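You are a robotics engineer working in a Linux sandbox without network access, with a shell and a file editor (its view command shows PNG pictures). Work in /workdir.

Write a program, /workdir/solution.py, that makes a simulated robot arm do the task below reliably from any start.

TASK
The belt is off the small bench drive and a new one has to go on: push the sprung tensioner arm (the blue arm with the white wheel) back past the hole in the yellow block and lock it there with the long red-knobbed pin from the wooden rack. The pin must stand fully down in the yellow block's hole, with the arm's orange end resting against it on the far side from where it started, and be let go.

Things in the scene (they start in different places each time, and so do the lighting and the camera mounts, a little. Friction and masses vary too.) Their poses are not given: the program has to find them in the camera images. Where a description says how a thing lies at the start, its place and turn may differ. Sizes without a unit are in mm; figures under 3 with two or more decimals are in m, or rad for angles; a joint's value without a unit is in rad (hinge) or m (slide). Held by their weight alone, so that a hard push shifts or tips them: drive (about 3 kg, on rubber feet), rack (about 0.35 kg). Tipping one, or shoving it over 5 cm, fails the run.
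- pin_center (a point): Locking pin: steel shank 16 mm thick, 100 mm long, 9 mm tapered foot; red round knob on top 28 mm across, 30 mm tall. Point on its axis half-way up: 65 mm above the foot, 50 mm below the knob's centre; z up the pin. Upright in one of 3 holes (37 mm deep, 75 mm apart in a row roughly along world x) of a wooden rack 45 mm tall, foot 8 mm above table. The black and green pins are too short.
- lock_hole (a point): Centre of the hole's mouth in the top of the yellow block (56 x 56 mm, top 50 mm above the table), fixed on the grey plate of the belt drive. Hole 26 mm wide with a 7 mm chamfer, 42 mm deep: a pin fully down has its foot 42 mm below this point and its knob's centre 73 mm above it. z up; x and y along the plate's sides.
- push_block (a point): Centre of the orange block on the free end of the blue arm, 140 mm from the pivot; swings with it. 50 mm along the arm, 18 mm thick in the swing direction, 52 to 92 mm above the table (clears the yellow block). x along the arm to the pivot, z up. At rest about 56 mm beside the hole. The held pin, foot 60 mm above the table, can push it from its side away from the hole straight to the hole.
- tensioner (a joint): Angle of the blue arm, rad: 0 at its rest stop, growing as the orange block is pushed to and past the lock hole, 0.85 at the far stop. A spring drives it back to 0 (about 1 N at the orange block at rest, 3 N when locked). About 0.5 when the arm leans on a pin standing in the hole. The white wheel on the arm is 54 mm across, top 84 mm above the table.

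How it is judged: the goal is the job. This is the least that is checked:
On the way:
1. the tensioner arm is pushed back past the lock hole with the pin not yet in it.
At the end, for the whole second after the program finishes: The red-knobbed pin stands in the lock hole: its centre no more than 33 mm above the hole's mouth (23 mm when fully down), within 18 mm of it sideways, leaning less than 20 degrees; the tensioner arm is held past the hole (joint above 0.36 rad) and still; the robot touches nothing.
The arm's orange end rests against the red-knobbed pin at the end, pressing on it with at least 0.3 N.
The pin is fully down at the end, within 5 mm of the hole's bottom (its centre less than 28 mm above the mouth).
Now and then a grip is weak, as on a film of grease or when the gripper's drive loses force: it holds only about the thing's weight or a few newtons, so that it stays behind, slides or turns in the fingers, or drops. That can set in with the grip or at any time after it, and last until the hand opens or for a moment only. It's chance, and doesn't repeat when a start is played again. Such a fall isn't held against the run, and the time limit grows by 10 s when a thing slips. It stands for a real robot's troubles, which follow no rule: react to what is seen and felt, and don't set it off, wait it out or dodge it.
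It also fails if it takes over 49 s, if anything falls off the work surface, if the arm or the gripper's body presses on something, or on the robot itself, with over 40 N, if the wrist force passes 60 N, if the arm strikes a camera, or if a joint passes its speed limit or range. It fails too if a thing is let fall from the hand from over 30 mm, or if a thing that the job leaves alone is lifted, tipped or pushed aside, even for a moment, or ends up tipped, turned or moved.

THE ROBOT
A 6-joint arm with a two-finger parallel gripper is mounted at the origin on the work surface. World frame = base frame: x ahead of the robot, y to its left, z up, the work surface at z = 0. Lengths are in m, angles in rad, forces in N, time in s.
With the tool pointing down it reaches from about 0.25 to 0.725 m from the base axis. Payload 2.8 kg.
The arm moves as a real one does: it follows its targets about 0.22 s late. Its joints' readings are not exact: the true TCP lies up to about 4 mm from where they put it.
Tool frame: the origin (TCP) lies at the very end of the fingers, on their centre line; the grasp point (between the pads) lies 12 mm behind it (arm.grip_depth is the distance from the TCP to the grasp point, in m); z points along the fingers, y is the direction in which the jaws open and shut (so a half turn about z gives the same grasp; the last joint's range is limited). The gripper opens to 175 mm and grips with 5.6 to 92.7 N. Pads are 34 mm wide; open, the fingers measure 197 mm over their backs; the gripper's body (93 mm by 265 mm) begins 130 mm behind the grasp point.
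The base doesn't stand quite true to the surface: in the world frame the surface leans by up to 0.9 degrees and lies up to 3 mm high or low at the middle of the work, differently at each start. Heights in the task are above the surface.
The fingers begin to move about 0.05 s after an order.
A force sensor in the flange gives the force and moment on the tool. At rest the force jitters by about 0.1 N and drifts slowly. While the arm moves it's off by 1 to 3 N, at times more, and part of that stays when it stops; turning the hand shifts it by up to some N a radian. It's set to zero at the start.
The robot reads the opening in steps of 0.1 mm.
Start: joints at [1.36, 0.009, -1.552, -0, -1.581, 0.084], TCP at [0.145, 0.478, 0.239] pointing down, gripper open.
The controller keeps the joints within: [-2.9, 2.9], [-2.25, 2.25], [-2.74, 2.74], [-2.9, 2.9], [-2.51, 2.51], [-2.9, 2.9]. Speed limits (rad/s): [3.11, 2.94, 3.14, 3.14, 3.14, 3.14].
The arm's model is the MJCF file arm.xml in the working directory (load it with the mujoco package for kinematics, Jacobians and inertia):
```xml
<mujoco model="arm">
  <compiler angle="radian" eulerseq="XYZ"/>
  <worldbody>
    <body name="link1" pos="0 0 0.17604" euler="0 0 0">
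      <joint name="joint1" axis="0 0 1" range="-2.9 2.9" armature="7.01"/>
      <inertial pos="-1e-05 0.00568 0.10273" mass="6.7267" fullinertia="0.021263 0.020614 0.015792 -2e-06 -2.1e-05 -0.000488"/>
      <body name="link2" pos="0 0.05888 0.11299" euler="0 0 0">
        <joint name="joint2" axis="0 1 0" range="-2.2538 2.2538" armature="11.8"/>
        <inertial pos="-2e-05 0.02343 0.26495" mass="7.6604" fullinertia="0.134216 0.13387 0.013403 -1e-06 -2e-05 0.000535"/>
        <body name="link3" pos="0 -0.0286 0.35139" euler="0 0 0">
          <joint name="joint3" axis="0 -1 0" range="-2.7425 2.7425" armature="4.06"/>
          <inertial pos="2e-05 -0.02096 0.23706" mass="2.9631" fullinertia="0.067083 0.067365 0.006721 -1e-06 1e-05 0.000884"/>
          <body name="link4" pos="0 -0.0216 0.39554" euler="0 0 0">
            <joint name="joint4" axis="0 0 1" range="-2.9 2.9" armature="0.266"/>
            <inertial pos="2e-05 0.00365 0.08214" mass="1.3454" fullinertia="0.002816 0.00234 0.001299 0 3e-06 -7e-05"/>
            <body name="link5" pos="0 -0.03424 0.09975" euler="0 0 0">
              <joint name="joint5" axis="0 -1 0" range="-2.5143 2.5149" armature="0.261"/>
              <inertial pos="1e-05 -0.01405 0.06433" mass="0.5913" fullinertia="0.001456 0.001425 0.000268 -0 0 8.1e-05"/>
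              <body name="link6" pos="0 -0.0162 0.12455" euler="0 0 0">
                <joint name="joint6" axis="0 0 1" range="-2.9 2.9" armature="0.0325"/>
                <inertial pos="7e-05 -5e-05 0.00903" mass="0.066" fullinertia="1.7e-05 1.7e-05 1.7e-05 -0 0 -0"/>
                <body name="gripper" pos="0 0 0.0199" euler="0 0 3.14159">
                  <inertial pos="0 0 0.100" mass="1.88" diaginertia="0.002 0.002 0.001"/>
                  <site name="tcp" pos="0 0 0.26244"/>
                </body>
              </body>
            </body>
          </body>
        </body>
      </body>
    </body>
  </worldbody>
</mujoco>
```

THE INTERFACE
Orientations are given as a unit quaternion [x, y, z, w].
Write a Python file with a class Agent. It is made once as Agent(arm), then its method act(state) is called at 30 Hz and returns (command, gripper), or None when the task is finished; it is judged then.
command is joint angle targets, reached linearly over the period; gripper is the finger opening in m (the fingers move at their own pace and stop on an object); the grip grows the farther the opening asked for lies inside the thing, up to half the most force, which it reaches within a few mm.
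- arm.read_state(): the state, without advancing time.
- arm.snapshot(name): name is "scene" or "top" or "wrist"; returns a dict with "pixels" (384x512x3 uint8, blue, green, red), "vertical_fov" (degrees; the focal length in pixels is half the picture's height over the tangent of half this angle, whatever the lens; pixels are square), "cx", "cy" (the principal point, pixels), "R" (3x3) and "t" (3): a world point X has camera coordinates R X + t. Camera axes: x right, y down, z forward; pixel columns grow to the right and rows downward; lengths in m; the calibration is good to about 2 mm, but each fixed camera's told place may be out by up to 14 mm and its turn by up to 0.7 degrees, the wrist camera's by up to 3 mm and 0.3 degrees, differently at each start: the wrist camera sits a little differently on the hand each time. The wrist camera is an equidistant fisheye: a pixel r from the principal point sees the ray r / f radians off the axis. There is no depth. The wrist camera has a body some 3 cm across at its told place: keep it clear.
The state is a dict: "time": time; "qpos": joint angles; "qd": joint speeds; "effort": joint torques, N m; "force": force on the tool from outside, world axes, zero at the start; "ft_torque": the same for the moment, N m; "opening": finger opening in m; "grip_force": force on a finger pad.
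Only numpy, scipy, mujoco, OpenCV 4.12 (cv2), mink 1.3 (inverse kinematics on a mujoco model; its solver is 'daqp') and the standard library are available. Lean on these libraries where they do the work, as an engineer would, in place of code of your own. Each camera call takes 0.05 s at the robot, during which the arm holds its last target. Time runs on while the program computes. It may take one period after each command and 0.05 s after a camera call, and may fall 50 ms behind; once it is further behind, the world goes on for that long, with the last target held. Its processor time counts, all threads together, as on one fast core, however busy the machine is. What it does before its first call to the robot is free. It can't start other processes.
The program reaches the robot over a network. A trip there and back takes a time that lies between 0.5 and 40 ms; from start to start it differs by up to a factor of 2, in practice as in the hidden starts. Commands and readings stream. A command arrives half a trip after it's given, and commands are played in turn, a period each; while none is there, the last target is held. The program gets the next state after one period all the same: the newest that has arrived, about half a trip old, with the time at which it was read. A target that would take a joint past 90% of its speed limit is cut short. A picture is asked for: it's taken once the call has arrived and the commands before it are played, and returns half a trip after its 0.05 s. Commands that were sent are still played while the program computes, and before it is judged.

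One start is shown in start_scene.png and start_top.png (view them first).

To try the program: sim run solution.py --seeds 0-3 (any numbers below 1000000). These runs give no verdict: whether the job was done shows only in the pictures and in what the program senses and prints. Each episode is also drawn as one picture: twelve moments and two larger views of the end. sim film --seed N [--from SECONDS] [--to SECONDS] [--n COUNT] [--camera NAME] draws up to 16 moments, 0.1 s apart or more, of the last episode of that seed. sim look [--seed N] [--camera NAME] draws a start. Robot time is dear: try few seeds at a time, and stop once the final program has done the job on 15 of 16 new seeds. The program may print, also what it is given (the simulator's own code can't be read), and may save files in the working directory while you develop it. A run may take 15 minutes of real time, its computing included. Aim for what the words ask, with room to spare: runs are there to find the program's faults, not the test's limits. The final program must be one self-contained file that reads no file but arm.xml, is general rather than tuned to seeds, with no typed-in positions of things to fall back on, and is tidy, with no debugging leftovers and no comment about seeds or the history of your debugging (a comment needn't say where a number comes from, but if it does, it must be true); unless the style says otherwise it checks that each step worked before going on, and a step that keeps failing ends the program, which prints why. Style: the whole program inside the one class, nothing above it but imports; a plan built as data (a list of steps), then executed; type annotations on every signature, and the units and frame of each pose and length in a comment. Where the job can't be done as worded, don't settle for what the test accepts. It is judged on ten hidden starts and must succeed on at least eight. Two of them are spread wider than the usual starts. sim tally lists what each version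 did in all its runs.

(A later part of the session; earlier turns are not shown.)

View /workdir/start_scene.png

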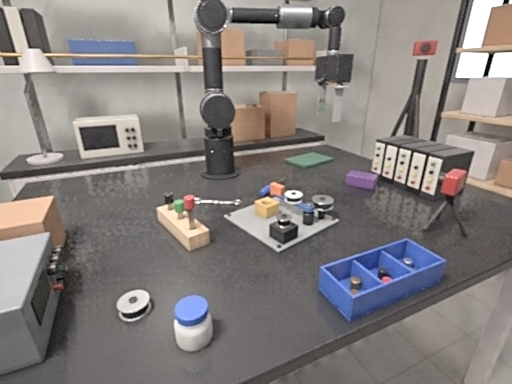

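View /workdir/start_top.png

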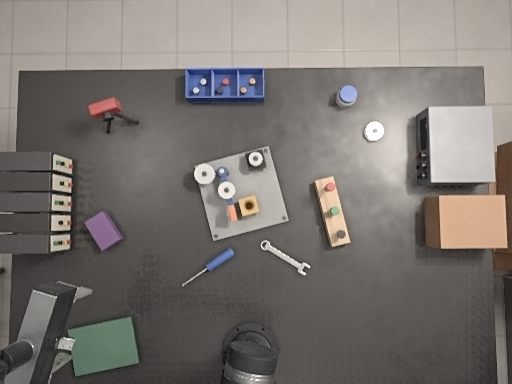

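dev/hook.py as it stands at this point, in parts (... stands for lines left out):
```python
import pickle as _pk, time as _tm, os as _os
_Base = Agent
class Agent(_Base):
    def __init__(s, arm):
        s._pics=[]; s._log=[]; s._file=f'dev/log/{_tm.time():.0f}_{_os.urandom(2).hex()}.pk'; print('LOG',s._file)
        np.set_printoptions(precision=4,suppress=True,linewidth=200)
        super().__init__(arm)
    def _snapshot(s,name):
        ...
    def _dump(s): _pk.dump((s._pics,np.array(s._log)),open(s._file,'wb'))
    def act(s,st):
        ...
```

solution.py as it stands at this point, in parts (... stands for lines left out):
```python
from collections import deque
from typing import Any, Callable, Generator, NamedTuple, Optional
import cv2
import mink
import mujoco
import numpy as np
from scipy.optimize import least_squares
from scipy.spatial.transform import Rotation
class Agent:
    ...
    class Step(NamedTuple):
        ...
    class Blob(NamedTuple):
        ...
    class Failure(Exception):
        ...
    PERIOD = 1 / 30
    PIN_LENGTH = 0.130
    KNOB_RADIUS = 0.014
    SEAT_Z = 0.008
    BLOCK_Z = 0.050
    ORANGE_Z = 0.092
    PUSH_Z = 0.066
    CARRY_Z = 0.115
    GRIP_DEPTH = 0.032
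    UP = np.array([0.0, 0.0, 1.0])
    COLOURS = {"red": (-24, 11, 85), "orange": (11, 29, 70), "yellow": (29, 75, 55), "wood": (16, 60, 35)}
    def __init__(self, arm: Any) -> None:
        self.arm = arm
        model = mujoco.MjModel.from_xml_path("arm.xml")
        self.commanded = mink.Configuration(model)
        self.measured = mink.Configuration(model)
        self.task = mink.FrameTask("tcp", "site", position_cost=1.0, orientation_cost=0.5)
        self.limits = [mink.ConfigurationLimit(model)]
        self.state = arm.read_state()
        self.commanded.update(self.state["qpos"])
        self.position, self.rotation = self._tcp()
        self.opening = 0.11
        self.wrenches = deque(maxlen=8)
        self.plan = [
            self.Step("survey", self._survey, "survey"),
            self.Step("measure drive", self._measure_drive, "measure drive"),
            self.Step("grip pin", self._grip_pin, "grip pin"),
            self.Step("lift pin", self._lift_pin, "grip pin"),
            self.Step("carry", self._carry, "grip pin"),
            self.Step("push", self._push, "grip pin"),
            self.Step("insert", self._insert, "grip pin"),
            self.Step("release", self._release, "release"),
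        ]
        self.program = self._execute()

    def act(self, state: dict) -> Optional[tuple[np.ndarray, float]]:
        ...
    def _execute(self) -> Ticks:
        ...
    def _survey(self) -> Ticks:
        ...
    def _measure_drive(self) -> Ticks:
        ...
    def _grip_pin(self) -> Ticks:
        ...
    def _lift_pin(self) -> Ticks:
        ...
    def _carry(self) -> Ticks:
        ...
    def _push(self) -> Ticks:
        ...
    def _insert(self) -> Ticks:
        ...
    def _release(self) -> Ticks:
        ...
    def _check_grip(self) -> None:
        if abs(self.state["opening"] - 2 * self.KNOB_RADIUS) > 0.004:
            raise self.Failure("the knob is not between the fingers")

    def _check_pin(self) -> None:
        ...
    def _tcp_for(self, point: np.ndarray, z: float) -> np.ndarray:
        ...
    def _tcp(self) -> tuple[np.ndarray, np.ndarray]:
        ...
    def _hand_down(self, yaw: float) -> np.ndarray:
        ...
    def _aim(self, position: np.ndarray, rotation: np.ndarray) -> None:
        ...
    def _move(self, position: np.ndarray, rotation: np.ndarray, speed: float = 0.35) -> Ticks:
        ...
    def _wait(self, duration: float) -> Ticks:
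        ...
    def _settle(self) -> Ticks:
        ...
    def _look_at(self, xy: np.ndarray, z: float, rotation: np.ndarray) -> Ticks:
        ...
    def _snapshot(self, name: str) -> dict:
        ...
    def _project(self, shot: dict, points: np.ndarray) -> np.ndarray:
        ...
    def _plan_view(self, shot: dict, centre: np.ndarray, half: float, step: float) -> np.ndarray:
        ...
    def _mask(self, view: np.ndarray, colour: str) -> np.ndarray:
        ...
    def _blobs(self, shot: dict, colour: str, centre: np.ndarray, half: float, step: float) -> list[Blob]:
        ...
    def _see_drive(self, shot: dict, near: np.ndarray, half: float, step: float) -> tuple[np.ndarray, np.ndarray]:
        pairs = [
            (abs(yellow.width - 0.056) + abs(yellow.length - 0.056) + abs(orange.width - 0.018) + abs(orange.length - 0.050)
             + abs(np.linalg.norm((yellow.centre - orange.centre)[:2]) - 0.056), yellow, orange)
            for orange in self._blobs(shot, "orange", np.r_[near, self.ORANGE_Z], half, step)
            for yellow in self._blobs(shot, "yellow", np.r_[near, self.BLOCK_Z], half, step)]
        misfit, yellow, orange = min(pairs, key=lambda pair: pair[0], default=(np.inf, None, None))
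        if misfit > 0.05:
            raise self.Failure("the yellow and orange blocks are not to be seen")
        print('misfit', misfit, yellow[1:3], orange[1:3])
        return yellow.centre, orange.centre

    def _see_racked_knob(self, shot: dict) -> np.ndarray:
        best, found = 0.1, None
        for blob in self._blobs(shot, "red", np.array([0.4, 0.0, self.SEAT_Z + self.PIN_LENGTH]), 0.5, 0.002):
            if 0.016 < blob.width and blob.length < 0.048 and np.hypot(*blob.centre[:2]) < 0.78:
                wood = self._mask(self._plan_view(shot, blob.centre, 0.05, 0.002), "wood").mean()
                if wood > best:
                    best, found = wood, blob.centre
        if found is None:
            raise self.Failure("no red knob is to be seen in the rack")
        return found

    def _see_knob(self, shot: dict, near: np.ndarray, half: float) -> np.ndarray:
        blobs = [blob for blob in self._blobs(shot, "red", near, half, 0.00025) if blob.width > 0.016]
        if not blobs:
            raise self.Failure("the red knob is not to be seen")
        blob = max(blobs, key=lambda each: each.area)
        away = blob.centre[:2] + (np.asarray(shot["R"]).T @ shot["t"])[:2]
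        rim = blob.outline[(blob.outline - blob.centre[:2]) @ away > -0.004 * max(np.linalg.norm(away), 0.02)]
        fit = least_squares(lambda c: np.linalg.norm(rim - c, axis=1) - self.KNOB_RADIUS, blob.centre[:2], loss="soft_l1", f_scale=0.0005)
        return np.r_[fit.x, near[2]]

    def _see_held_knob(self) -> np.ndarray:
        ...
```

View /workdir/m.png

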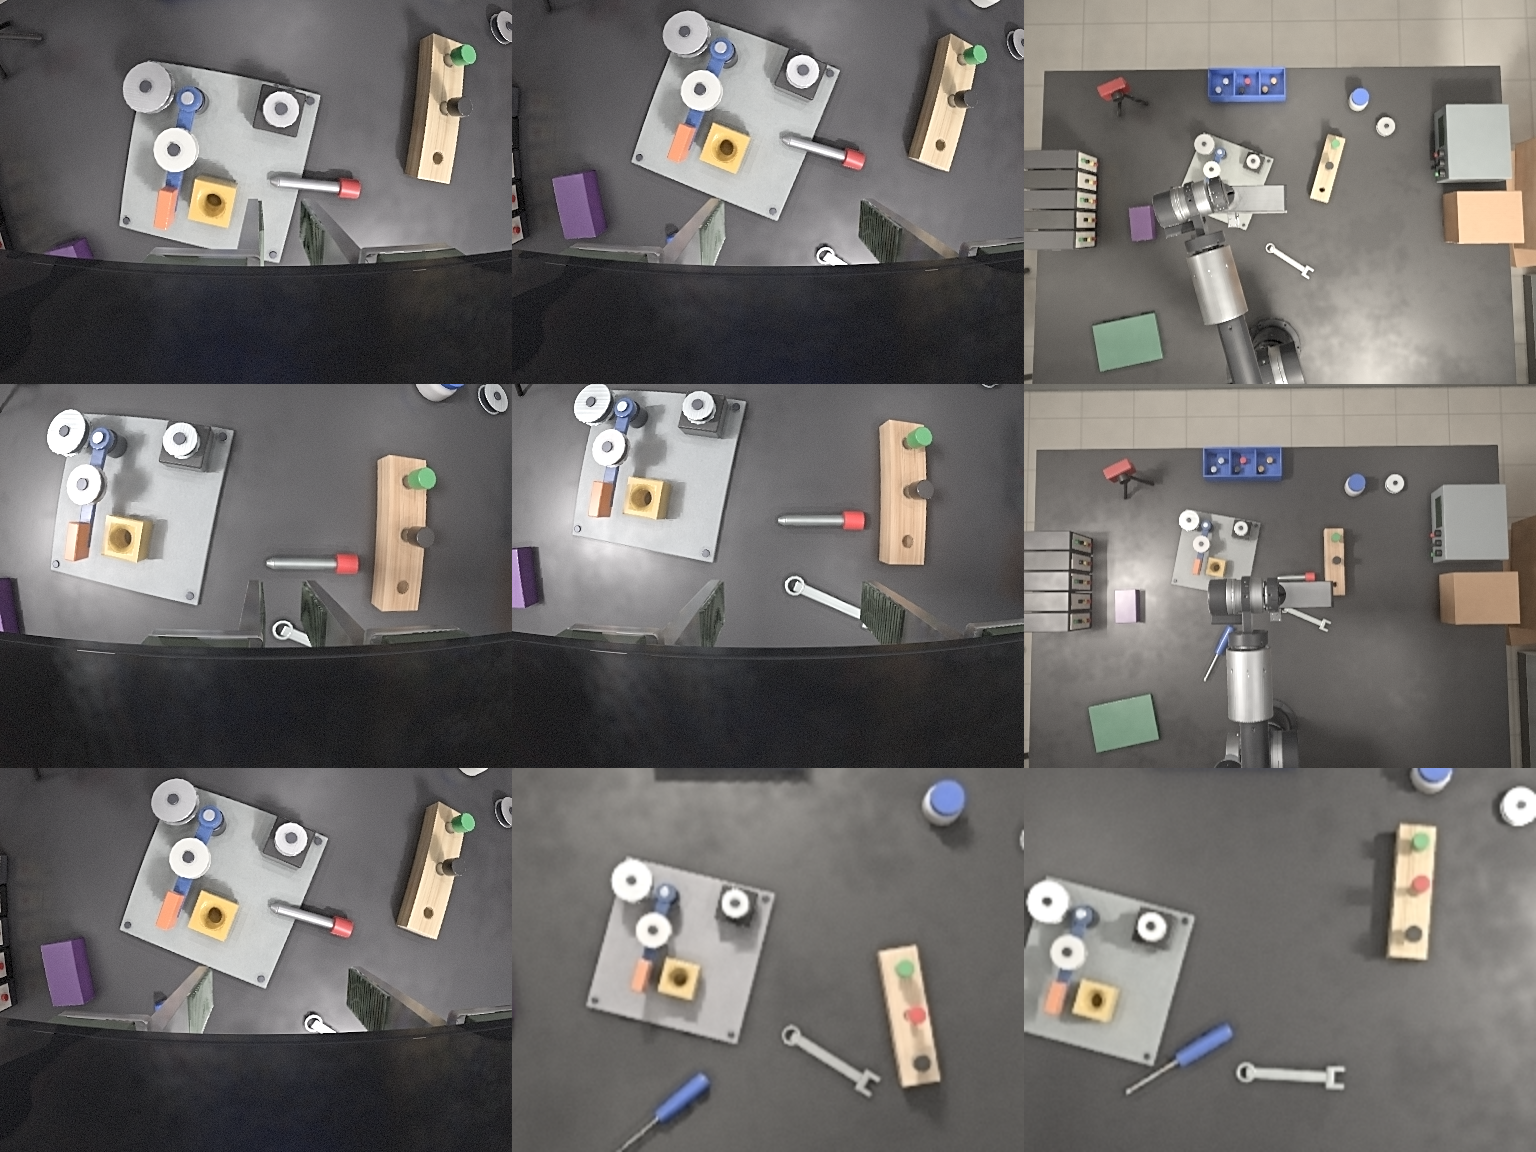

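```bash
cd /workdir; cat > dev/b.py <<'E'
import cv2,numpy as np,pickle,glob,sys
sys.path.insert(0,'.')
from solution import Agent
np.set_printoptions(precision=1,suppress=True,linewidth=200)
A=Agent.__new__(Agent)
ims=[]
for f in sorted(glob.glob('dev/log/*.pk')):
    pics,log=pickle.load(open(f,'rb')); s=pics[0]
    v=A._plan_view(s,np.array([.5,-.05,.06]),.4,.002)
    o=v//3
    for c,col in (('red',(0,0,255)),('orange',(255,0,255)),('yellow',(0,255,255))): o[A._mask(v,c)>0]=col
    ims.append(o[:,80:330])
    print(f,[(c,[(round(b.width*1e3),round(b.length*1e3)) for b in A._blobs(s,c,np.array([.5,0.1,.06]),.2,.002)]) for c in ('orange','yellow')])
    if len(pics)>10 and pics[-1]['time']>19:
        W=[p for p in pics if p['name']=='wrist']
        # mount
        import mink,mujoco
        m=mujoco.MjModel.from_xml_path('arm.xml'); c=mink.Configuration(m); c.update(W[4]['qpos']); T=c.get_transform_frame_to_world('tcp','site').as_matrix()
        R=W[4]['R']@T[:3,:3]; t=W[4]['R']@T[:3,3]+W[4]['t']
        print('   ',*[A._see_knob(dict(w,R=R,t=t),np.array([0,0,-.032]),.03)[:2]*1000 for w in W[4:10]])
while len(ims)%6: ims.append(ims[0]*0)
cv2.imwrite('m.png',np.vstack([np.hstack(ims[i:i+6]) for i in range(0,len(ims),6)]))
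E
python3 dev/b.py; python3 -c "import scipy,sys;print(scipy.__version__,sys.version)"
```

View /workdir/m.png

```text
dev/log/1799217384.56.pk [('orange', [(24, 44)]), ('yellow', [(68, 70)])]
    [0.5 0.3] [-0.9  1.6] [-1.3  1. ] [-1.2  1.1] [-1.1  1.2] [-1.   1.2]
dev/log/1799217384.72.pk [('orange', [(23, 46)]), ('yellow', [(68, 70)])]
    [-0.   0.8] [-0.2  0.6] [-0.6 -0. ] [-0.5 -0.3] [-0.2 -0. ] [ 0.1 -0.6]
dev/log/1799217463_27fa.pk [('orange', []), ('yellow', [(63, 70)])]
    [0.4 0.8] [0.6 0.8] [0.7 1. ] [0.8 1. ] [1.2 1. ] [1.2 1. ]
dev/log/1799217463_5728.pk [('orange', [(32, 46)]), ('yellow', [(67, 76)])]
dev/log/1799217463_835e.pk [('orange', [(26, 52)]), ('yellow', [(67, 68)])]
    [-0.4  2.5] [-0.3  2.5] [-0.3  3.1] [-0.2  2.9] [-0.3  2.9] [-0.3  2.8]
dev/log/1799217463_e44c.pk [('orange', [(29, 50)]), ('yellow', [(68, 69)])]
    [-1.  -0.7] [-1.5 -0.4] [-2.6 -0.5] [-2.6 -0.6] [-2.3 -0.5] [-2.1 -0.6]
dev/log/1799217472_01f8.pk [('orange', [(25, 47)]), ('yellow', [(69, 71)])]
    [0.7 1.6] [0.6 1.6] [1.  1.1] [1.4 0.6] [1.2 1.5] [1.4 1.1]
dev/log/1799217511_5ff0.pk [('orange', [(27, 47)]), ('yellow', [(68, 70)])]
    [-0.  -1.6] [-0.2 -1.6] [-0.4 -1.4] [-0.3 -1.3] [-0.1 -1.5] [-0.1 -1.5]
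dev/log/1799217561_6516.pk [('orange', [(30, 48)]), ('yellow', [(67, 73)])]
dev/log/1799217561_ed83.pk [('orange', []), ('yellow', [(54, 70)])]
dev/log/1799217561_f67e.pk [('orange', [(25, 45)]), ('yellow', [(63, 69)])]
1.16.1 3.13.15 (main, Aug  5 2026, 12:25:43) [GCC 15.3.0]
```

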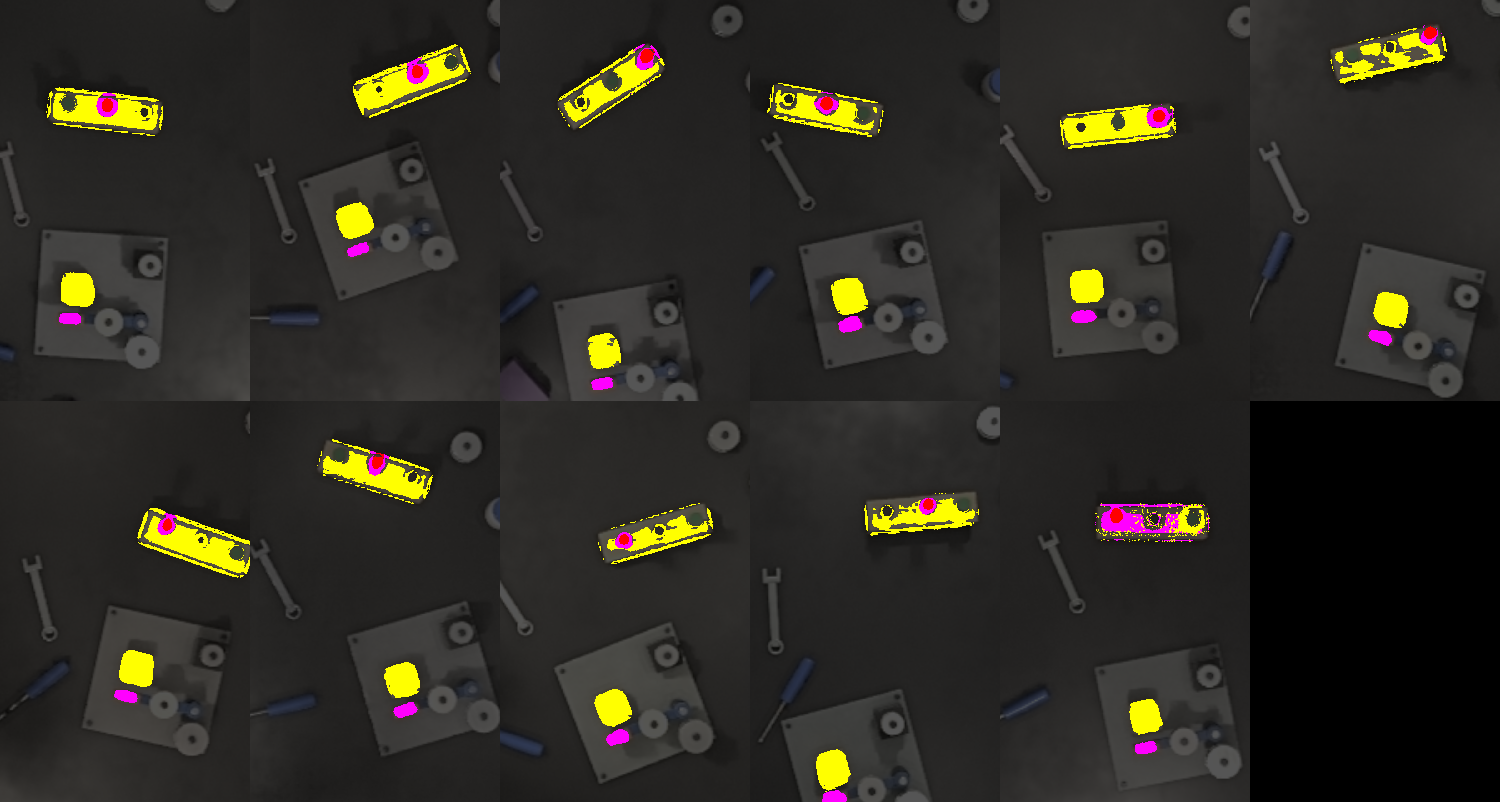

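```bash
cd /workdir; cat > solution.py <<'E'
from collections import Counter, deque
from typing import Any, Callable, Generator, Iterator, NamedTuple, Optional

import cv2
import mink
import mujoco
import numpy as np
from scipy.optimize import least_squares
from scipy.spatial.transform import Rotation


class Agent:
    """Pushes the tensioner arm back with the red-knobbed pin and locks it with that pin.

    Units are m, rad, N and s. Points, directions and rotations are in the world frame unless
    marked "tool". A rotation is a 3x3 matrix whose columns are the tool's axes.
    """

    Ticks = Generator[None, None, Any]  # yields once for each control period
    Pose = tuple[np.ndarray, np.ndarray]  # TCP position (m) and tool rotation, world frame

    class Step(NamedTuple):
        name: str
        run: Callable[[], Generator[None, None, Any]]  # may return a step's name to overrule `then`
        then: Optional[str]
        on_failure: str
        holds_pin: bool = False

    class Blob(NamedTuple):
        centre: np.ndarray  # m, on the plane that was searched
        width: float  # m
        length: float  # m
        outline: np.ndarray  # (n, 2) x and y, m

    class Failure(Exception):
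        """A step's check did not hold."""

    class PinLost(Failure):
        """The pin is no longer in the hand."""

    PERIOD = 1 / 30  # s
    MAX_FAILURES = 3  # of any one step
    MAX_JOINT_STEP = 0.07  # rad in one period
    UP = np.array([0.0, 0.0, 1.0])
    HAND_DOWN = np.diag([1.0, -1.0, -1.0])  # fingers down, jaws along y

    # Sizes, m.
    PIN_LENGTH = 0.130
    KNOB_RADIUS = 0.014
    KNOB_HEIGHT = 0.030
    BLOCK_SIDE = 0.056
    ORANGE_SIDES = (0.018, 0.050)
    ORANGE_TO_HOLE = 0.056  # with the arm at rest
    TOOL_LENGTH = 0.262  # flange to TCP
    GRIP_DEPTH = 0.032  # top of the knob behind the TCP in the upright grip

    # Heights above the table, m.
    SEAT_Z = 0.008  # the foot of a pin fully down, in the rack and in the lock hole alike
    BLOCK_Z = 0.050  # top of the yellow block
    ORANGE_Z = 0.092  # top of the orange block
    KNOB_Z = SEAT_Z + PIN_LENGTH  # top of the knob of a pin fully down
    PUSH_Z = 0.068  # the foot while it pushes the arm
    CARRY_Z = 0.128  # the foot in transit
    LOOK_Z = 0.190  # the TCP while the wrist camera looks down
    SEAT_TOLERANCE = 0.014  # the table's lean and the arm's own error, together

    TOUCH_FORCE = 4.5  # N
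    FIRM_GRIP = 15.0  # N on a pad
    COLOUR_BLUR = 3.5  # pixels by which a coloured patch looks too large
    # Lowest hue, highest hue (degrees) and least saturation (of 255).
    COLOURS = {"red": (-24, 12, 85), "orange": (12, 29, 70), "yellow": (29, 75, 55), "wood": (16, 60, 35)}

    def __init__(self, arm: Any) -> None:
        self.arm = arm
        self.model = mujoco.MjModel.from_xml_path("arm.xml")
        self.commanded = mink.Configuration(self.model)
        self.measured = mink.Configuration(self.model)
        self.task = mink.FrameTask("tcp", "site", position_cost=1.0, orientation_cost=0.5)
        self.limits = [mink.ConfigurationLimit(self.model)]

        self.state = arm.read_state()
        self.wrenches = deque(maxlen=6)  # recent force (N) and moment (N m)
        self.joints = np.array(self.state["qpos"])  # joint targets, rad
        self.commanded.update(self.joints)
        self.position, self.rotation = self._tcp()  # commanded pose, m
        self.opening = 0.11  # commanded, m

        self.mount = {}  # the wrist camera's R and t (m) for points in the tool frame
        self.hole = np.zeros(3)  # centre of the lock hole's mouth, m
        self.orange = np.zeros(3)  # centre of the orange block's top at rest, m
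        self.push_direction = np.zeros(3)  # level unit vector from there to the hole
        self.knob = np.zeros(3)  # where the knob was last: its top if upright, else its centre, m
        self.shank = -self.UP  # unit vector from the knob to the foot of the fallen pin
        self.rack_hole = None  # where the pin's foot stood in the rack, m
        self.held_knob = None  # tool: top of the knob as first seen, m; None in a slanted grip
        self.held_axis = self.UP  # tool: unit vector from the knob to the foot
        self.held_foot = np.zeros(3)  # tool: the pin's foot, m
        self.slide = 0.0  # how far the pin has slid out of the grip, m
        self.pushing = False
        self.failures = Counter()

        self.plan = [
            self.Step("survey", self._survey, "measure drive", "survey"),
            self.Step("measure drive", self._measure_drive, "grip pin", "measure drive"),
            self.Step("grip pin", self._grip_pin, "lift pin", "find pin"),
            self.Step("lift pin", self._lift_pin, "carry pin", "rack pin", holds_pin=True),
            self.Step("carry pin", self._carry_pin, "push arm", "rack pin", holds_pin=True),
            self.Step("push arm", self._push_arm, "insert pin", "rack pin", holds_pin=True),
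            self.Step("insert pin", self._insert_pin, "check lock", "rack pin"),
            self.Step("check lock", self._check_lock, None, "find pin"),
            # Recovery.
            self.Step("rack pin", self._rack_pin, "grip pin", "rack pin"),
            self.Step("find pin", self._find_pin, "grip pin", "find pin"),
            self.Step("pick up pin", self._pick_up_pin, "carry pin", "find pin"),
            self.Step("press pin", self._press_pin, "check lock", "find pin"),
        ]
        self.program = self._execute()

    def act(self, state: dict) -> Optional[tuple[np.ndarray, float]]:
        """Returns the joint targets (rad) and the finger opening (m), or None when finished."""
        self.state = state
        self.wrenches.append(np.r_[state["force"], state["ft_torque"]])
        try:
            next(self.program)
        except StopIteration:
            return None
        return self.joints.copy(), float(self.opening)

    def _execute(self) -> Ticks:
        """Runs the plan, following each step's links, until the job is done or a step keeps failing."""
        steps = {step.name: step for step in self.plan}
        name = self.plan[0].name
        while name is not None:
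            step = steps[name]
            try:
                ticks = self._while_held(step.run()) if step.holds_pin else step.run()
                name = (yield from ticks) or step.then
            except self.Failure as reason:
                self.failures[step.name] += 1
                print(f"{self.state['time']:.1f} s: '{step.name}' failed: {reason}")
                if self.failures[step.name] >= self.MAX_FAILURES:
                    print(f"Giving up: '{step.name}' keeps failing.")
                    return
                name = "find pin" if isinstance(reason, self.PinLost) else step.on_failure
                yield
        print(f"{self.state['time']:.1f} s: the tensioner is locked.")

    # ---- The job's steps ----

    def _survey(self) -> Ticks:
        """Finds the drive and the pin roughly, with the top camera."""
        yield
        wrist = self._snapshot("wrist")
        position, rotation = self._tcp()
        self.mount = {"R": wrist["R"] @ rotation, "t": wrist["R"] @ position + wrist["t"]}
        shot = self._snapshot("top")
        below = self._camera_place(shot)
        self.hole, self.orange = self._see_drive(shot, below, 0.6, 0.002)
        self.knob = self._see_racked_knob(shot, below, 0.6)

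    def _measure_drive(self) -> Ticks:
        """Measures the hole and the orange block from straight above, until two looks agree."""
        for look in range(4):
            shot = yield from self._look_down(self.hole, self.LOOK_Z - 0.02 * min(look, 1))
            before = self.hole
            self.hole, self.orange = self._see_drive(shot, self.hole, 0.13, 0.0005)
            if look > 0 and np.linalg.norm(self.hole - before) < 0.004:
                self.push_direction = self._unit((self.hole - self.orange) * (1, 1, 0))
                return
        raise self.Failure("the looks at the lock hole disagree")

    def _grip_pin(self) -> Ticks:
        """Grips the knob of the upright pin from above."""
        if np.linalg.norm((self.position - self.knob)[:2]) > 0.02:
            shot = yield from self._look_down(self.knob, self.LOOK_Z)
            self.knob = self._see_knob_top(shot, self.knob, 0.07)
        self.opening = 0.065
        yield from self._move(self.knob + 0.018 * self.UP, self.HAND_DOWN)
        yield from self._settle()
        self.knob = self._see_knob_top(self._snapshot("wrist"), self.knob, 0.04)
        yield from self._move(self.knob - self.GRIP_DEPTH * self.UP, self.HAND_DOWN, 0.1)
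        yield from self._settle()
        yield from self._close_on_knob()
        self.held_knob, self.held_axis, self.slide = self._see_held_knob(), self.UP, 0.0
        self.held_foot = self.held_knob + self.PIN_LENGTH * self.held_axis
        if self.rack_hole is None:
            self.rack_hole = self._foot()

    def _lift_pin(self) -> Ticks:
        """Draws the pin out, checking that it comes along while its foot is still in the hole."""
        yield from self._move_foot(self._foot(), self.SEAT_Z + 0.022, self.rotation, 0.05)
        yield from self._wait(0.3)
        self._check_hold(0.009)
        yield from self._move_foot(self._foot(), self.CARRY_Z, self.rotation)

    def _carry_pin(self) -> Ticks:
        """Takes the pin over the drive and lowers it beside the orange block, away from the hole."""
        start = self._push_start()
        hand = self._upright_hand(start, self._push_yaw(-0.3))
        yield from self._move_foot(start, self.CARRY_Z, hand, 0.25)
        yield from self._settle(0.003)
        self._check_hold(0.022)
        if (yield from self._feel_down(self._foot()[2] - self.PUSH_Z, 0.045, self._wrench())):
            raise self.Failure("something is under the pin beside the arm")
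        yield from self._wait(0.35)
        self._check_hold(0.022)

    def _push_arm(self) -> Ticks:
        """Pushes the orange block until the pin is over the hole, and feels for the spring."""
        free = self._wrench()
        self.pushing = True
        # Jaws kept square to the block's face carry the load without relying on friction.
        hand = self.rotation if self.held_knob is None else self._hand_down(self._push_yaw(0.3))
        yield from self._move_foot(self.hole, self.PUSH_Z, hand, 0.07)
        yield from self._settle()
        self._check_hold(0.028)
        # The moment tells a small side force far better than the force reading does.
        lever = np.cross(self.rotation @ (self.held_foot + self.TOOL_LENGTH * self.UP), -self.push_direction)
        spring = (self._wrench() - free)[3:] @ lever / (lever @ lever)
        if spring < 0.8:
            raise self.Failure(f"the arm does not push back ({spring:.1f} N)")

    def _insert_pin(self) -> Ticks:
        """Sets the pin down in the lock hole and lets go."""
        seated = yield from self._while_held(self._lower_into(self.hole))
        self.pushing = False
        self.knob = np.r_[self.hole[:2], self.KNOB_Z]
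        yield from self._let_go()
        return None if seated else "press pin"

    def _check_lock(self) -> Ticks:
        """Checks with the wrist camera that the pin stands in the hole and holds the arm."""
        shots = yield from self._look_twice(self.hole, self.push_direction * 0.04)
        tops = [self._see_knob_top(shot, np.r_[self.hole[:2], self.KNOB_Z], 0.06) for shot in shots]
        top = self._triangulate(shots, tops)
        self.knob = np.r_[top[:2], self.KNOB_Z]
        if np.linalg.norm((top - self.hole)[:2]) > 0.035 or abs(top[2] - self.KNOB_Z) > 0.02:
            raise self.Failure("the pin does not stand down in the lock hole")
        if not self._arm_is_past(shots):
            raise self.Failure("the arm is not held past the hole")

    # ---- Recovery steps ----

    def _rack_pin(self) -> Ticks:
        """Puts a badly held pin back in the rack, to be gripped afresh."""
        yield from self._while_held(self._take_to_rack())
        yield from self._while_held(self._lower_into(self.rack_hole))
        self.knob = np.r_[self.rack_hole[:2], self.KNOB_Z]
        yield from self._let_go()

    def _take_to_rack(self) -> Ticks:
        """Eases the arm back to rest and brings the pin's foot over its hole in the rack."""
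        if self.pushing:
            yield from self._move_foot(self._foot(), self.PUSH_Z, self.rotation)
            yield from self._move_foot(self._push_start(), self.PUSH_Z, self.rotation, 0.1)
            self.pushing = False
        if np.linalg.norm((self._foot() - self.rack_hole)[:2]) > 0.012:
            yield from self._move_foot(self._foot(), self.CARRY_Z, self.rotation)
            yield from self._move_foot(self.rack_hole, self.CARRY_Z, self._upright_hand(self.rack_hole, 0.0), 0.3)
            self._track_slide()
        yield from self._move_foot(self.rack_hole, min(self._foot()[2], self.PUSH_Z), self.rotation)
        yield from self._settle()

    def _find_pin(self) -> Ticks:
        """Looks for the pin round where it was last, and picks the step that suits how it lies."""
        self.pushing = False
        self.opening = 0.15
        yield from self._wait(0.2)
        yield from self._move(np.r_[self.position[:2], max(self.position[2], self.LOOK_Z)], self.rotation)
        near = np.r_[self.knob[:2], 0.03] + (0.0, -0.14, 0.14)[self.failures["find pin"]] * np.array([1, 0, 0])
        shot = yield from self._look_down(near, 0.24)
        knob = self._see_knob(shot, near, 0.35)
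        shank = self._see_shank([shot], knob, np.zeros(1))
        self.opening = 0.11
        shots = yield from self._look_twice(knob + 0.03 * shank, 0.07 * np.cross(shank, self.UP))
        self.knob = self._triangulate(shots, [self._see_knob(each, knob, 0.12) for each in shots])
        if self.knob[2] < 0.105:
            self.shank = self._see_shank(shots, self.knob, np.radians(np.arange(-30, 61, 6)))
            return "pick up pin"
        self.knob[2] = self.KNOB_Z
        in_lock = np.linalg.norm((self.knob - self.hole)[:2]) < 0.04
        return "press pin" if in_lock and self._arm_is_past(shots) else "grip pin"

    def _pick_up_pin(self) -> Ticks:
        """Grips the fallen pin's knob with the hand slanted, so that the pin can then be stood upright."""
        level = self._unit(self.shank * (1, 1, 0))
        slant = np.radians(12 if self.failures["pick up pin"] else 25) + np.arcsin(self.shank[2])
        slant = np.clip(slant, 0.0, np.radians(45))
        approach = np.sin(slant) * level - np.cos(slant) * self.UP
        grasp = self.knob + 0.003 * approach
        above = grasp + (self.LOOK_Z + 0.04 - grasp[2]) * self.UP
        start = self._push_start()
        routes = [[(above, hand), (np.r_[start[:2], above[2]], upright)]
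                  for hand in (self._frame(approach, level), self._frame(approach, -level))
                  for upright in self._slanted_hands(start, hand.T @ self.shank)]
        hand = self._easiest(routes)[0][1]

        self.opening = 0.048
        yield from self._move(above, hand)
        yield from self._move(grasp + 0.10 * self.UP, hand)
        yield from self._settle(0.003)
        free = self._wrench()
        if (yield from self._feel_down(0.08, 0.04, free)) or (yield from self._feel_down(0.024, 0.015, free)):
            yield from self._move(self.position + 0.002 * self.UP, hand)
        yield from self._settle()
        if self.position[2] > grasp[2] + 0.012:
            raise self.Failure("the fingers do not get down to the knob")
        yield from self._close_on_knob()
        self.held_knob, self.slide = None, 0.0
        self.held_axis = self._unit(hand.T @ self.shank * (1, 0, 1))
        centre = hand.T @ (self.knob - self.position) * (1, 0, 1)
        self.held_foot = centre + (self.PIN_LENGTH - self.KNOB_HEIGHT / 2) * self.held_axis
        yield from self._while_held(self._move(above, hand, 0.15))

    def _press_pin(self) -> Ticks:
        """Presses the pin home with the shut fingers when its seating was not felt."""
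        self.opening = 0.065
        yield from self._move(self.knob + 0.045 * self.UP, self.HAND_DOWN)
        yield from self._settle()
        self.knob = self._see_knob_top(self._snapshot("wrist"), self.knob, 0.05)
        self.opening = 0.0
        yield from self._move(self.knob + 0.035 * self.UP, self.HAND_DOWN)
        yield from self._settle()
        touched = yield from self._feel_down(0.035 + self.SEAT_TOLERANCE, 0.018, self._wrench())
        error = self.position[2] - self.KNOB_Z
        yield from self._move(np.r_[self.position[:2], self.LOOK_Z], self.rotation)
        self.opening = 0.11
        if not touched or error > self.SEAT_TOLERANCE:
            raise self.Failure("the knob is not at the height of a seated pin")

    # ---- Handling the pin ----

    def _foot(self) -> np.ndarray:
        """Where the commanded pose puts the held pin's foot, m."""
        return self.position + self.rotation @ self.held_foot

    def _push_start(self) -> np.ndarray:
        """The point (m) beside the orange block from which the push begins."""
        return self.orange - 0.036 * self.push_direction

    def _push_yaw(self, turn: float) -> float:
        """The hand's yaw (rad) that has the jaws along the push, plus `turn` (rad)."""
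        heading = np.arctan2(self.push_direction[1], self.push_direction[0])
        return heading % np.pi - np.pi / 2 + turn

    def _upright_hand(self, point: np.ndarray, yaw: float) -> np.ndarray:
        """A rotation that holds the pin upright over `point` (m); `yaw` (rad) serves the upright grip."""
        if self.held_knob is not None:
            return self._hand_down(yaw)
        foot = np.r_[point[:2], self.CARRY_Z]
        routes = [[(foot - hand @ self.held_foot, hand)] for hand in self._slanted_hands(point, self.held_axis)]
        return self._easiest(routes)[0][1]

    def _slanted_hands(self, point: np.ndarray, axis: np.ndarray) -> list[np.ndarray]:
        """Rotations that turn `axis` (tool) straight down, the wrist beside `point` (m) on the robot's side."""
        headings = np.arctan2(point[1], point[0]) + np.radians([-85, -70, -55, 55, 70, 85])
        return [self._frame(-self.UP, np.array([np.cos(heading), np.sin(heading), 0.0])) @ self._frame(axis, self.UP).T
                for heading in headings]

    def _close_on_knob(self) -> Ticks:
        """Shuts the fingers and checks that they hold the knob firmly."""
        self.opening = 0.0
        yield from self._wait(0.5)
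        if abs(self.state["opening"] - 2 * self.KNOB_RADIUS) > 0.005:
            raise self.Failure("the knob is not between the fingers")

    def _while_held(self, ticks: Ticks) -> Ticks:
        """Runs `ticks`, breaking off as soon as the fingers shut past the knob."""
        while True:
            if self.state["opening"] < 2 * self.KNOB_RADIUS - 0.008:
                self.knob = self._tcp()[0]
                raise self.PinLost("the pin has left the fingers")
            try:
                yield next(ticks)
            except StopIteration as end:
                return end.value

    def _track_slide(self) -> None:
        """Updates the foot's place in the hand: a knob that slides out drifts toward the camera's axis."""
        if self.held_knob is None:
            return
        camera = self._camera_place(self.mount)
        before, now = (np.linalg.norm((knob - camera)[:2]) + self.KNOB_RADIUS
                       for knob in (self.held_knob, self._see_held_knob()))
        slide = (self.held_knob - camera)[2] * (before / now - 1)
        self.slide = slide if abs(slide) > 0.005 else 0.0
        self.held_foot = self.held_knob + (self.PIN_LENGTH + self.slide) * self.held_axis

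    def _check_hold(self, allowed_slide: float) -> None:
        """Checks that the grip is firm and the pin has slid no more than `allowed_slide` (m)."""
        self._track_slide()
        if self.slide > allowed_slide:
            raise self.Failure(f"the pin has slid {1000 * self.slide:.0f} mm in the fingers")
        if self.state["grip_force"] < self.FIRM_GRIP:
            raise self.Failure(f"the grip is weak ({self.state['grip_force']:.1f} N)")

    def _lower_into(self, hole: np.ndarray) -> Ticks:
        """Lowers the pin into the hole at `hole` (m), yielding to its rim; returns whether it felt the bottom."""
        free = self._wrench()
        high, low = self.SEAT_Z + self.SEAT_TOLERANCE, self.SEAT_Z - 0.01
        for _ in range(5):
            touched = ((yield from self._feel_down(self._foot()[2] - high, 0.025, free))
                       or (yield from self._feel_down(self._foot()[2] - low, 0.012, free)))
            force = (self._wrench() - free)[:3]
            if not touched or np.linalg.norm(force[:2]) < 0.4 * force[2]:
                break
            aside = 0.003 * self._unit(force * (1, 1, 0))
            yield from self._move(self.position + aside + 0.001 * self.UP, self.rotation)
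        self._track_slide()
        if self._foot()[2] > high:
            raise self.Failure(f"the pin stops {1000 * (self._foot()[2] - self.SEAT_Z):.0f} mm short of the bottom")
        return touched

    def _let_go(self) -> Ticks:
        """Opens the fingers gently, so that the pin can lean, and draws the hand away."""
        for opening in np.linspace(2 * self.KNOB_RADIUS, 0.09, 18):
            self.opening = opening
            yield
        yield from self._wait(0.2)
        if self.held_knob is None:
            yield from self._move(self.position - 0.04 * self.rotation[:, 2] + 0.03 * self.UP, self.rotation)
            yield from self._move(self.position + 0.07 * self.UP, self.rotation)
            yield from self._move(self.position, self.HAND_DOWN)
        else:
            yield from self._move(np.r_[self.position[:2], self.KNOB_Z + 0.03], self.rotation)

    # ---- Motion ----

    @staticmethod
    def _unit(vector: np.ndarray) -> np.ndarray:
        return vector / np.linalg.norm(vector)

    def _frame(self, z: np.ndarray, x: np.ndarray) -> np.ndarray:
        """The rotation with the unit vector `z` as its z axis and its x axis nearest to `x`."""
        y = self._unit(np.cross(z, x))
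        return np.column_stack([np.cross(y, z), y, z])

    def _hand_down(self, yaw: float) -> np.ndarray:
        """Fingers down, turned by `yaw` (rad) about the vertical."""
        return Rotation.from_euler("z", yaw).as_matrix() @ self.HAND_DOWN

    def _tcp(self) -> Pose:
        """The pose that the joint readings give."""
        self.measured.update(self.state["qpos"])
        pose = self.measured.get_transform_frame_to_world("tcp", "site").as_matrix()
        return pose[:3, 3], pose[:3, :3]

    def _wrench(self) -> np.ndarray:
        """Force (N) and moment (N m) on the tool, averaged over the last few periods."""
        return np.mean(self.wrenches, axis=0)

    def _solve(self, configuration: mink.Configuration, pose: Pose) -> float:
        """Takes `configuration` to a nearby `pose`; returns the error left (m and rad)."""
        self.task.set_target(mink.SE3.from_rotation_and_translation(mink.SO3.from_matrix(pose[1]), pose[0]))
        for _ in range(3):
            velocity = mink.solve_ik(configuration, [self.task], 1.0, "daqp", 1e-5, limits=self.limits)
            configuration.integrate_inplace(velocity, 1.0)
        return float(np.linalg.norm(self.task.compute_error(configuration)))

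    def _path(self, start: Pose, end: Pose, shares: np.ndarray) -> Iterator[Pose]:
        """Poses along a straight line. Tilt and yaw change separately, so the last joint never winds up."""
        first, last = (Rotation.from_matrix(pose[1] @ self.HAND_DOWN).as_euler("XYZ") for pose in (start, end))
        for share in shares:
            turn = Rotation.from_euler("XYZ", first + share * (last - first))
            yield start[0] + share * (end[0] - start[0]), turn.as_matrix() @ self.HAND_DOWN

    def _easiest(self, routes: list[list[Pose]]) -> list[Pose]:
        """The route with the least joint travel among those that stay clear of the joints' limits."""
        travels = [self._joint_travel(route) for route in routes]
        if np.isinf(min(travels)):
            raise self.Failure("no pose of the hand is within reach")
        return routes[int(np.argmin(travels))]

    def _joint_travel(self, route: list[Pose]) -> float:
        """Rehearses `route` from the present pose; returns the joint travel (rad), infinite if it won't do."""
        trial = mink.Configuration(self.model, self.commanded.q)
        travel = 0.0
        for start, end in zip([(self.position, self.rotation)] + route, route):
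            for pose in self._path(start, end, np.linspace(0.1, 1.0, 10)):
                before = trial.q
                error = self._solve(trial, pose)
                cramped = np.any(np.abs(trial.q) > self.model.jnt_range[:, 1] - 0.12) or abs(trial.q[4]) > 2.1
                if error > 0.005 or cramped:
                    return np.inf
                travel += np.linalg.norm(trial.q - before)
        return travel

    def _command(self, pose: Pose) -> Ticks:
        """Commands a nearby `pose`, over more than one period if a joint would be too fast."""
        if self._solve(self.commanded, pose) > 0.01:
            self.commanded.update(self.joints)
            raise self.Failure("the pose is out of reach")
        self.position, self.rotation = pose
        periods = int(np.abs(self.commanded.q - self.joints).max() / self.MAX_JOINT_STEP) + 1
        for joints in np.linspace(self.joints, self.commanded.q, periods + 1)[1:]:
            self.joints = joints
            yield

    def _move(self, position: np.ndarray, rotation: np.ndarray, speed: float = 0.35) -> Ticks:
        """A smooth straight move of the TCP to `position` (m) at a mean `speed` (m/s) or less."""
        distance = np.linalg.norm(position - self.position)
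        turn = Rotation.from_matrix(rotation @ self.rotation.T).magnitude()
        duration = max(distance / speed, 2.2 * np.sqrt(distance), turn / 0.9, 0.2)
        u = np.linspace(0, 1, int(duration / self.PERIOD) + 2)[1:]
        shares = u ** 3 * (10 - 15 * u + 6 * u ** 2)
        for pose in self._path((self.position, self.rotation), (position, rotation), shares):
            yield from self._command(pose)

    def _move_foot(self, point: np.ndarray, z: float, rotation: np.ndarray, speed: float = 0.2) -> Ticks:
        """Brings the held pin's foot over `point` (m) at the height `z` (m); `speed` in m/s."""
        yield from self._move(np.r_[point[:2], z] - rotation @ self.held_foot, rotation, speed)

    def _feel_down(self, depth: float, speed: float, free: np.ndarray) -> Ticks:
        """Descends by `depth` (m) at `speed` (m/s); returns True if stopped by a touch.

        `free` is the wrench (N, N m) read while nothing was underneath.
        """
        floor = self.position[2] - depth
        while self.position[2] > floor + 1e-6:
            step = min(speed * self.PERIOD, self.position[2] - floor)
            yield from self._command((self.position - step * self.UP, self.rotation))
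            if self.state["force"][2] - free[2] > self.TOUCH_FORCE:
                yield from self._command((np.r_[self.position[:2], self._tcp()[0][2]], self.rotation))
                yield from self._wait(0.35)
                if self._wrench()[2] - free[2] > 0.6 * self.TOUCH_FORCE:
                    return True
                speed = min(speed, 0.012)
        return False

    def _wait(self, duration: float) -> Ticks:
        """Holds the targets for `duration` (s)."""
        for _ in range(round(duration / self.PERIOD)):
            yield

    def _settle(self, tolerance: float = 0.0012) -> Ticks:
        """Waits, briefly at most, for the arm to come within `tolerance` (m) of its target."""
        yield from self._wait(0.2)
        for _ in range(15):
            if np.linalg.norm(self._tcp()[0] - self.position) < tolerance:
                return
            yield

    def _look_down(self, point: np.ndarray, z: float) -> Ticks:
        """Returns a wrist picture from straight above `point` (m), with the TCP at the height `z` (m)."""
        camera = self.HAND_DOWN @ self._camera_place(self.mount)
        place = (point - camera)[:2]
        reach = np.linalg.norm(place)
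        yield from self._move(np.r_[place * np.clip(reach, 0.27, 0.72) / reach, z], self.HAND_DOWN)
        yield from self._settle()
        return self._snapshot("wrist")

    def _look_twice(self, point: np.ndarray, offset: np.ndarray) -> Ticks:
        """Returns two wrist pictures, from `offset` (m) to either side of `point` (m)."""
        first = yield from self._look_down(point + offset, self.LOOK_Z)
        second = yield from self._look_down(point - offset, self.LOOK_Z)
        return [first, second]

    # ---- Vision ----

    def _snapshot(self, name: str) -> dict:
        """A picture with its calibration, white-balanced on its grey parts."""
        shot = dict(self.arm.snapshot(name), fisheye=name == "wrist")
        sample = shot["pixels"][::6, ::6].reshape(-1, 3).astype(float)
        brightness = sample.max(axis=1)
        grey = sample[(np.ptp(sample, axis=1) < 0.25 * brightness) & (brightness < 240)].sum(axis=0) + 1
        shot["pixels"] = cv2.transform(shot["pixels"], np.diag(grey.mean() / grey))
        shot["focal"] = shot["pixels"].shape[0] / 2 / np.tan(np.radians(shot["vertical_fov"]) / 2)
        return shot

    @staticmethod
    def _camera_place(shot: dict) -> np.ndarray:
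        """The camera's centre (m), in the frame of its calibration."""
        return -shot["R"].T @ shot["t"]

    @staticmethod
    def _project(shot: dict, points: np.ndarray) -> np.ndarray:
        """Pixel columns and rows of `points` (m)."""
        local = points @ shot["R"].T + shot["t"]
        radius = np.hypot(local[..., 0], local[..., 1]) + 1e-9
        scale = np.arctan2(radius, local[..., 2]) / radius if shot["fisheye"] else 1 / local[..., 2]
        return (shot["focal"] * local[..., :2] * scale[..., None] + (shot["cx"], shot["cy"])).astype(np.float32)

    def _triangulate(self, shots: list[dict], points: list[np.ndarray]) -> np.ndarray:
        """The point (m) nearest to the rays from each shot's camera through its point (m)."""
        cameras = [self._camera_place(shot) for shot in shots]
        rays = [self._unit(point - camera) for point, camera in zip(points, cameras)]
        across = [np.eye(3) - np.outer(ray, ray) for ray in rays]
        return np.linalg.lstsq(sum(across), sum(a @ camera for a, camera in zip(across, cameras)))[0]

    def _mask(self, shot: dict, colour: str, centre: np.ndarray, half: float, step: float) -> np.ndarray:
        """Where `colour` shows on the level square of side 2 `half` (m) about `centre` (m), `step` m a cell."""
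        axis, spacing = np.linspace(-half, half, 41, retstep=True)
        x, y = np.meshgrid(axis, axis)
        knots = self._project(shot, centre + np.dstack([x, y, np.zeros_like(x)]))
        size = round(2 * half / step) + 1
        pixels = cv2.warpAffine(knots, np.eye(2, 3) * spacing / step, (size, size), borderMode=cv2.BORDER_REPLICATE)
        hsv = cv2.cvtColor(cv2.remap(shot["pixels"], pixels, None, cv2.INTER_LINEAR), cv2.COLOR_BGR2HSV)
        hue = (2 * hsv[..., 0].astype(np.int16) + 180) % 360 - 180
        low, high, saturation = self.COLOURS[colour]
        return ((hue >= low) & (hue < high) & (hsv[..., 1] > saturation) & (hsv[..., 2] > 45)).astype(np.uint8)

    def _blobs(self, shot: dict, colour: str, centre: np.ndarray, half: float, step: float) -> list[Blob]:
        """The patches of `colour` on that same level square."""
        kernel = cv2.getStructuringElement(cv2.MORPH_ELLIPSE, (max(3, round(0.004 / step) | 1),) * 2)
        mask = cv2.morphologyEx(self._mask(shot, colour, centre, half, step), cv2.MORPH_OPEN, kernel)
        corner = centre[:2] - half
        blobs = []
        for contour in cv2.findContours(mask, cv2.RETR_EXTERNAL, cv2.CHAIN_APPROX_NONE)[0]:
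            middle, sides, _ = cv2.minAreaRect(contour)
            width, length = step * (np.sort(sides) + 1)
            if width > 0.008:
                blobs.append(self.Blob(np.r_[corner + step * np.array(middle), centre[2]], width, length,
                                       corner + step * contour[:, 0]))
        return blobs

    def _see_drive(self, shot: dict, near: np.ndarray, half: float, step: float) -> tuple[np.ndarray, np.ndarray]:
        """The hole's mouth and the orange block's top (m): the pair of patches that fits the sizes best."""
        blur = self.COLOUR_BLUR * self._camera_place(shot)[2] / shot["focal"]
        wanted = np.array([self.BLOCK_SIDE + blur, self.BLOCK_SIDE + blur, self.ORANGE_SIDES[0] + blur,
                           self.ORANGE_SIDES[1], self.ORANGE_TO_HOLE])
        oranges = self._blobs(shot, "orange", np.r_[near[:2], self.ORANGE_Z], half, step)
        best, found = 0.035 + 2 * blur, None
        for yellow in self._blobs(shot, "yellow", np.r_[near[:2], self.BLOCK_Z], half, step):
            for orange in oranges:
                gap = np.linalg.norm((yellow.centre - orange.centre)[:2])
                misfit = np.abs(wanted - (yellow.width, yellow.length, orange.width, orange.length, gap)).sum()
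                if misfit < best:
                    best, found = misfit, (yellow.centre, orange.centre)
        if found is None:
            raise self.Failure("the yellow and orange blocks are not to be seen")
        return found

    def _see_racked_knob(self, shot: dict, near: np.ndarray, half: float) -> np.ndarray:
        """The top of the knob (m): the small red patch within reach that has the most wood round it."""
        best, found = 0.1, None
        for blob in self._blobs(shot, "red", np.r_[near[:2], self.KNOB_Z], half, 0.002):
            if blob.width > 0.012 and blob.length < 0.055 and np.linalg.norm(blob.centre[:2]) < 0.8:
                wood = self._mask(shot, "wood", blob.centre, 0.05, 0.002).mean()
                if wood > best:
                    best, found = wood, blob.centre
        if found is None:
            raise self.Failure("no red knob is to be seen in the rack")
        return found

    def _knob_blob(self, shot: dict, near: np.ndarray, half: float) -> Blob:
        """The red patch of the knob's size that is nearest to `near` (m), within `half` (m)."""
        blobs = [blob for blob in self._blobs(shot, "red", near, half, half / 200)
                 if blob.width > 0.02 and blob.length < 0.07]
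        if not blobs:
            raise self.Failure("the red knob is not to be seen")
        return min(blobs, key=lambda blob: np.linalg.norm(blob.centre - near))

    def _see_knob(self, shot: dict, near: np.ndarray, half: float) -> np.ndarray:
        """The middle (m) of the knob's outline however it lies, on the level plane through `near` (m)."""
        moments = cv2.moments((1000 * self._knob_blob(shot, near, half).outline).astype(np.float32))
        return np.r_[np.array([moments["m10"], moments["m01"]]) / moments["m00"] / 1000, near[2]]

    def _see_knob_top(self, shot: dict, near: np.ndarray, half: float) -> np.ndarray:
        """The centre (m) of the upright knob's top, fitted to the far rim, where the knob's side is hidden."""
        blob = self._knob_blob(shot, near, half)
        away = (blob.centre - self._camera_place(shot))[:2]
        far = (blob.outline - blob.centre[:2]) @ away >= 0
        rim = blob.outline[far] if np.linalg.norm(away) > 0.02 else blob.outline
        fit = least_squares(lambda centre: np.linalg.norm(rim - centre, axis=1) - self.KNOB_RADIUS,
                            blob.centre[:2], loss="soft_l1", f_scale=0.0005)
        return np.r_[fit.x, near[2]]

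    def _see_held_knob(self) -> np.ndarray:
        """Tool: the top of the held knob (m), taken to lie at the depth where it was gripped."""
        shot = dict(self._snapshot("wrist"), **self.mount)
        return self._see_knob_top(shot, -self.GRIP_DEPTH * self.UP, 0.04)

    def _see_shank(self, shots: list[dict], knob: np.ndarray, dips: np.ndarray) -> np.ndarray:
        """The unit vector from the knob's centre `knob` (m) along the fallen pin, trying `dips` (rad) below level."""
        yaw, dip = self._best_strip(shots, knob, np.radians(np.arange(0, 360, 3)), dips)
        fine = np.radians(np.linspace(-4, 4, 17))
        yaw, dip = self._best_strip(shots, knob, yaw + fine, dip + 2 * fine if len(shots) > 1 else dips)
        return np.array([np.cos(yaw) * np.cos(dip), np.sin(yaw) * np.cos(dip), -np.sin(dip)])

    def _best_strip(self, shots: list[dict], knob: np.ndarray, yaws: np.ndarray, dips: np.ndarray) -> np.ndarray:
        """The yaw and dip (rad) of the strip from `knob` (m) with the strongest lengthwise edges on both sides."""
        yaw, dip = (grid.ravel() for grid in np.meshgrid(yaws, dips))
        along = np.column_stack([np.cos(yaw) * np.cos(dip), np.sin(yaw) * np.cos(dip), -np.sin(dip)])
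        across = np.column_stack([-np.sin(yaw), np.cos(yaw), np.zeros_like(yaw)])
        points = (knob + along[:, None, None] * np.linspace(0.022, 0.102, 12)[:, None, None]
                  + across[:, None, None] * np.linspace(-0.012, 0.012, 17)[:, None])
        score = np.zeros(len(yaw))
        for shot in shots:
            grey = cv2.cvtColor(shot["pixels"], cv2.COLOR_BGR2GRAY).astype(np.float32)
            pixels = self._project(shot, points).reshape(len(yaw), -1, 2)
            edges = np.diff(cv2.remap(grey, pixels, None, cv2.INTER_LINEAR).reshape(points.shape[:3]))
            strength = np.abs(np.median(edges, axis=1)).reshape(len(yaw), 2, -1).sum(axis=2)
            score += np.sqrt(strength.prod(axis=1))
        score[knob[2] + 0.105 * along[:, 2] < -0.006] = 0.0  # the foot would be in the table
        return np.array([yaw, dip])[:, np.argmax(score)]

    def _arm_is_past(self, shots: list[dict]) -> bool:
        """Whether the orange block shows just beyond the hole, where a pin in the hole would hold it."""
        expected = np.r_[self.hole[:2], self.ORANGE_Z] + 0.015 * self.push_direction
        return any(blob.length > 0.025 and np.linalg.norm(blob.centre - expected) < 0.02
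                   and (blob.centre - self.hole) @ self.push_direction > 0.003
                   for shot in shots for blob in self._blobs(shot, "orange", expected, 0.06, 0.0005))
E
cat > dev/hook.py <<'E'

import pickle as _pk, time as _tm, os as _os
_Base = Agent
class Agent(_Base):
    def __init__(s, arm):
        s._pics=[]; s._log=[]; s._file=f'dev/log/{_tm.time():.0f}_{_os.urandom(2).hex()}.pk'; print('LOG',s._file)
        np.set_printoptions(precision=4,suppress=True,linewidth=200)
        super().__init__(arm)
        s._ev=[]
        def wrap(st):
            def run():
                s._ev.append(f"[{st.name} {s.state['time']:.1f}]"); s._step=st.name; s._t0=s.state['time']
                return (yield from st.run())
            return st._replace(run=run)
        s.plan=[wrap(st) for st in s.plan]
    def _snapshot(s,name):
        c=super()._snapshot(name); s._pics.append(dict(c,name=name,time=s.state['time'],qpos=s.state['qpos'])); return c
    def _track_slide(s):
        super()._track_slide(); s._ev.append(f"sl{s.slide*1e3:.0f}/z{s._foot()[2]*1e3:.0f}")
    def _triangulate(s,*a):
        r=super()._triangulate(*a); s._ev.append(f"tri{(r*1e3).round(1)} rel{((r-s.hole)*1e3).round(1)[:2]}"); return r
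    def _see_shank(s,*a):
        r=super()._see_shank(*a); s._ev.append(f"shank{r.round(3)}"); return r
    def _dump(s): _pk.dump((s._pics,np.array(s._log)),open(s._file,'wb')); print(*s._ev)
    def act(s,st):
        try: r=super().act(st)
        except Exception:
            s._dump(); raise
        s._log.append(np.r_[st['time'],s.position,s._tcp()[0],st['force'],st['ft_torque'],st['opening'],st['grip_force']])
        if r is None or (st['time']>48.5 and not _os.path.exists(s._file)): s._dump()
        return r
E
cat > dev/c.py <<'E'
import cv2,numpy as np,pickle,glob,sys,time
sys.path.insert(0,'.')
from solution import Agent
np.set_printoptions(precision=3,suppress=True,linewidth=200)
A=Agent.__new__(Agent)
class Arm:
    def snapshot(s,n): return s.c
A.arm=Arm()
def S(c): A.arm.c=c; return A._snapshot(c['name'])
for f in sorted(glob.glob('dev/log/*.pk')):
    pics,log=pickle.load(open(f,'rb')); t=time.time(); s=S(pics[0]); b=A._camera_place(s)
    h,o=A._see_drive(s,b,.6,.002); print(f,h,o,A._see_racked_knob(s,b,.6),round(time.time()-t,3))
    if '6516' in f or 'f67e' in f:
        shots=[S(pics[-6]),S(pics[-5])]; near=np.r_[A._camera_place(shots[1])[:2],.03]
        k=[A._see_knob(s,near,.35) for s in shots]; t=time.time()
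        print('  ',k,A._triangulate(shots,k),A._see_shank(shots[1:],k[1],np.zeros(1)),A._see_shank(shots,A._triangulate(shots,k),np.radians(np.arange(-30, 61, 6))),time.time()-t)
    elif len(pics)>12:
        A.hole,o=A._see_drive(S(pics[2]),h,.13,.0005); A.push_direction=A._unit((A.hole-o)*(1,1,0))
        shots=[S(pics[-3]),S(pics[-2])]; print('   ',[A._arm_is_past([s]) for s in shots+[S(pics[2])]],A._triangulate(shots,[A._see_knob_top(s,np.r_[A.hole[:2],.138],.06) for s in shots])-A.hole*(1,1,0))
E
python3 dev/c.py
```

```text
dev/log/1799217384.56.pk [0.415 0.128 0.05 ] [0.4   0.181 0.092] [ 0.469 -0.23   0.138] 0.028
Traceback (most recent call last):
  File "/workdir/dev/c.py", line 19, in <module>
    shots=[S(pics[-3]),S(pics[-2])]; print('   ',[A._arm_is_past([s]) for s in shots+[S(pics[2])]],A._triangulate(shots,[A._see_knob_top(s,np.r_[A.hole[:2],.138],.06) for s in shots])-A.hole*(1,1,0))
                                                                                                                         ~~~~~~~~~~~~~~~^^^^^^^^^^^^^^^^^^^^^^^^^^^^^^
  File "/workdir/solution.py", line 660, in _see_knob_top
    blob = self._knob_blob(shot, near, half)
  File "/workdir/solution.py", line 650, in _knob_blob
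    raise self.Failure("the red knob is not to be seen")
solution.Agent.Failure: the red knob is not to be seen
```

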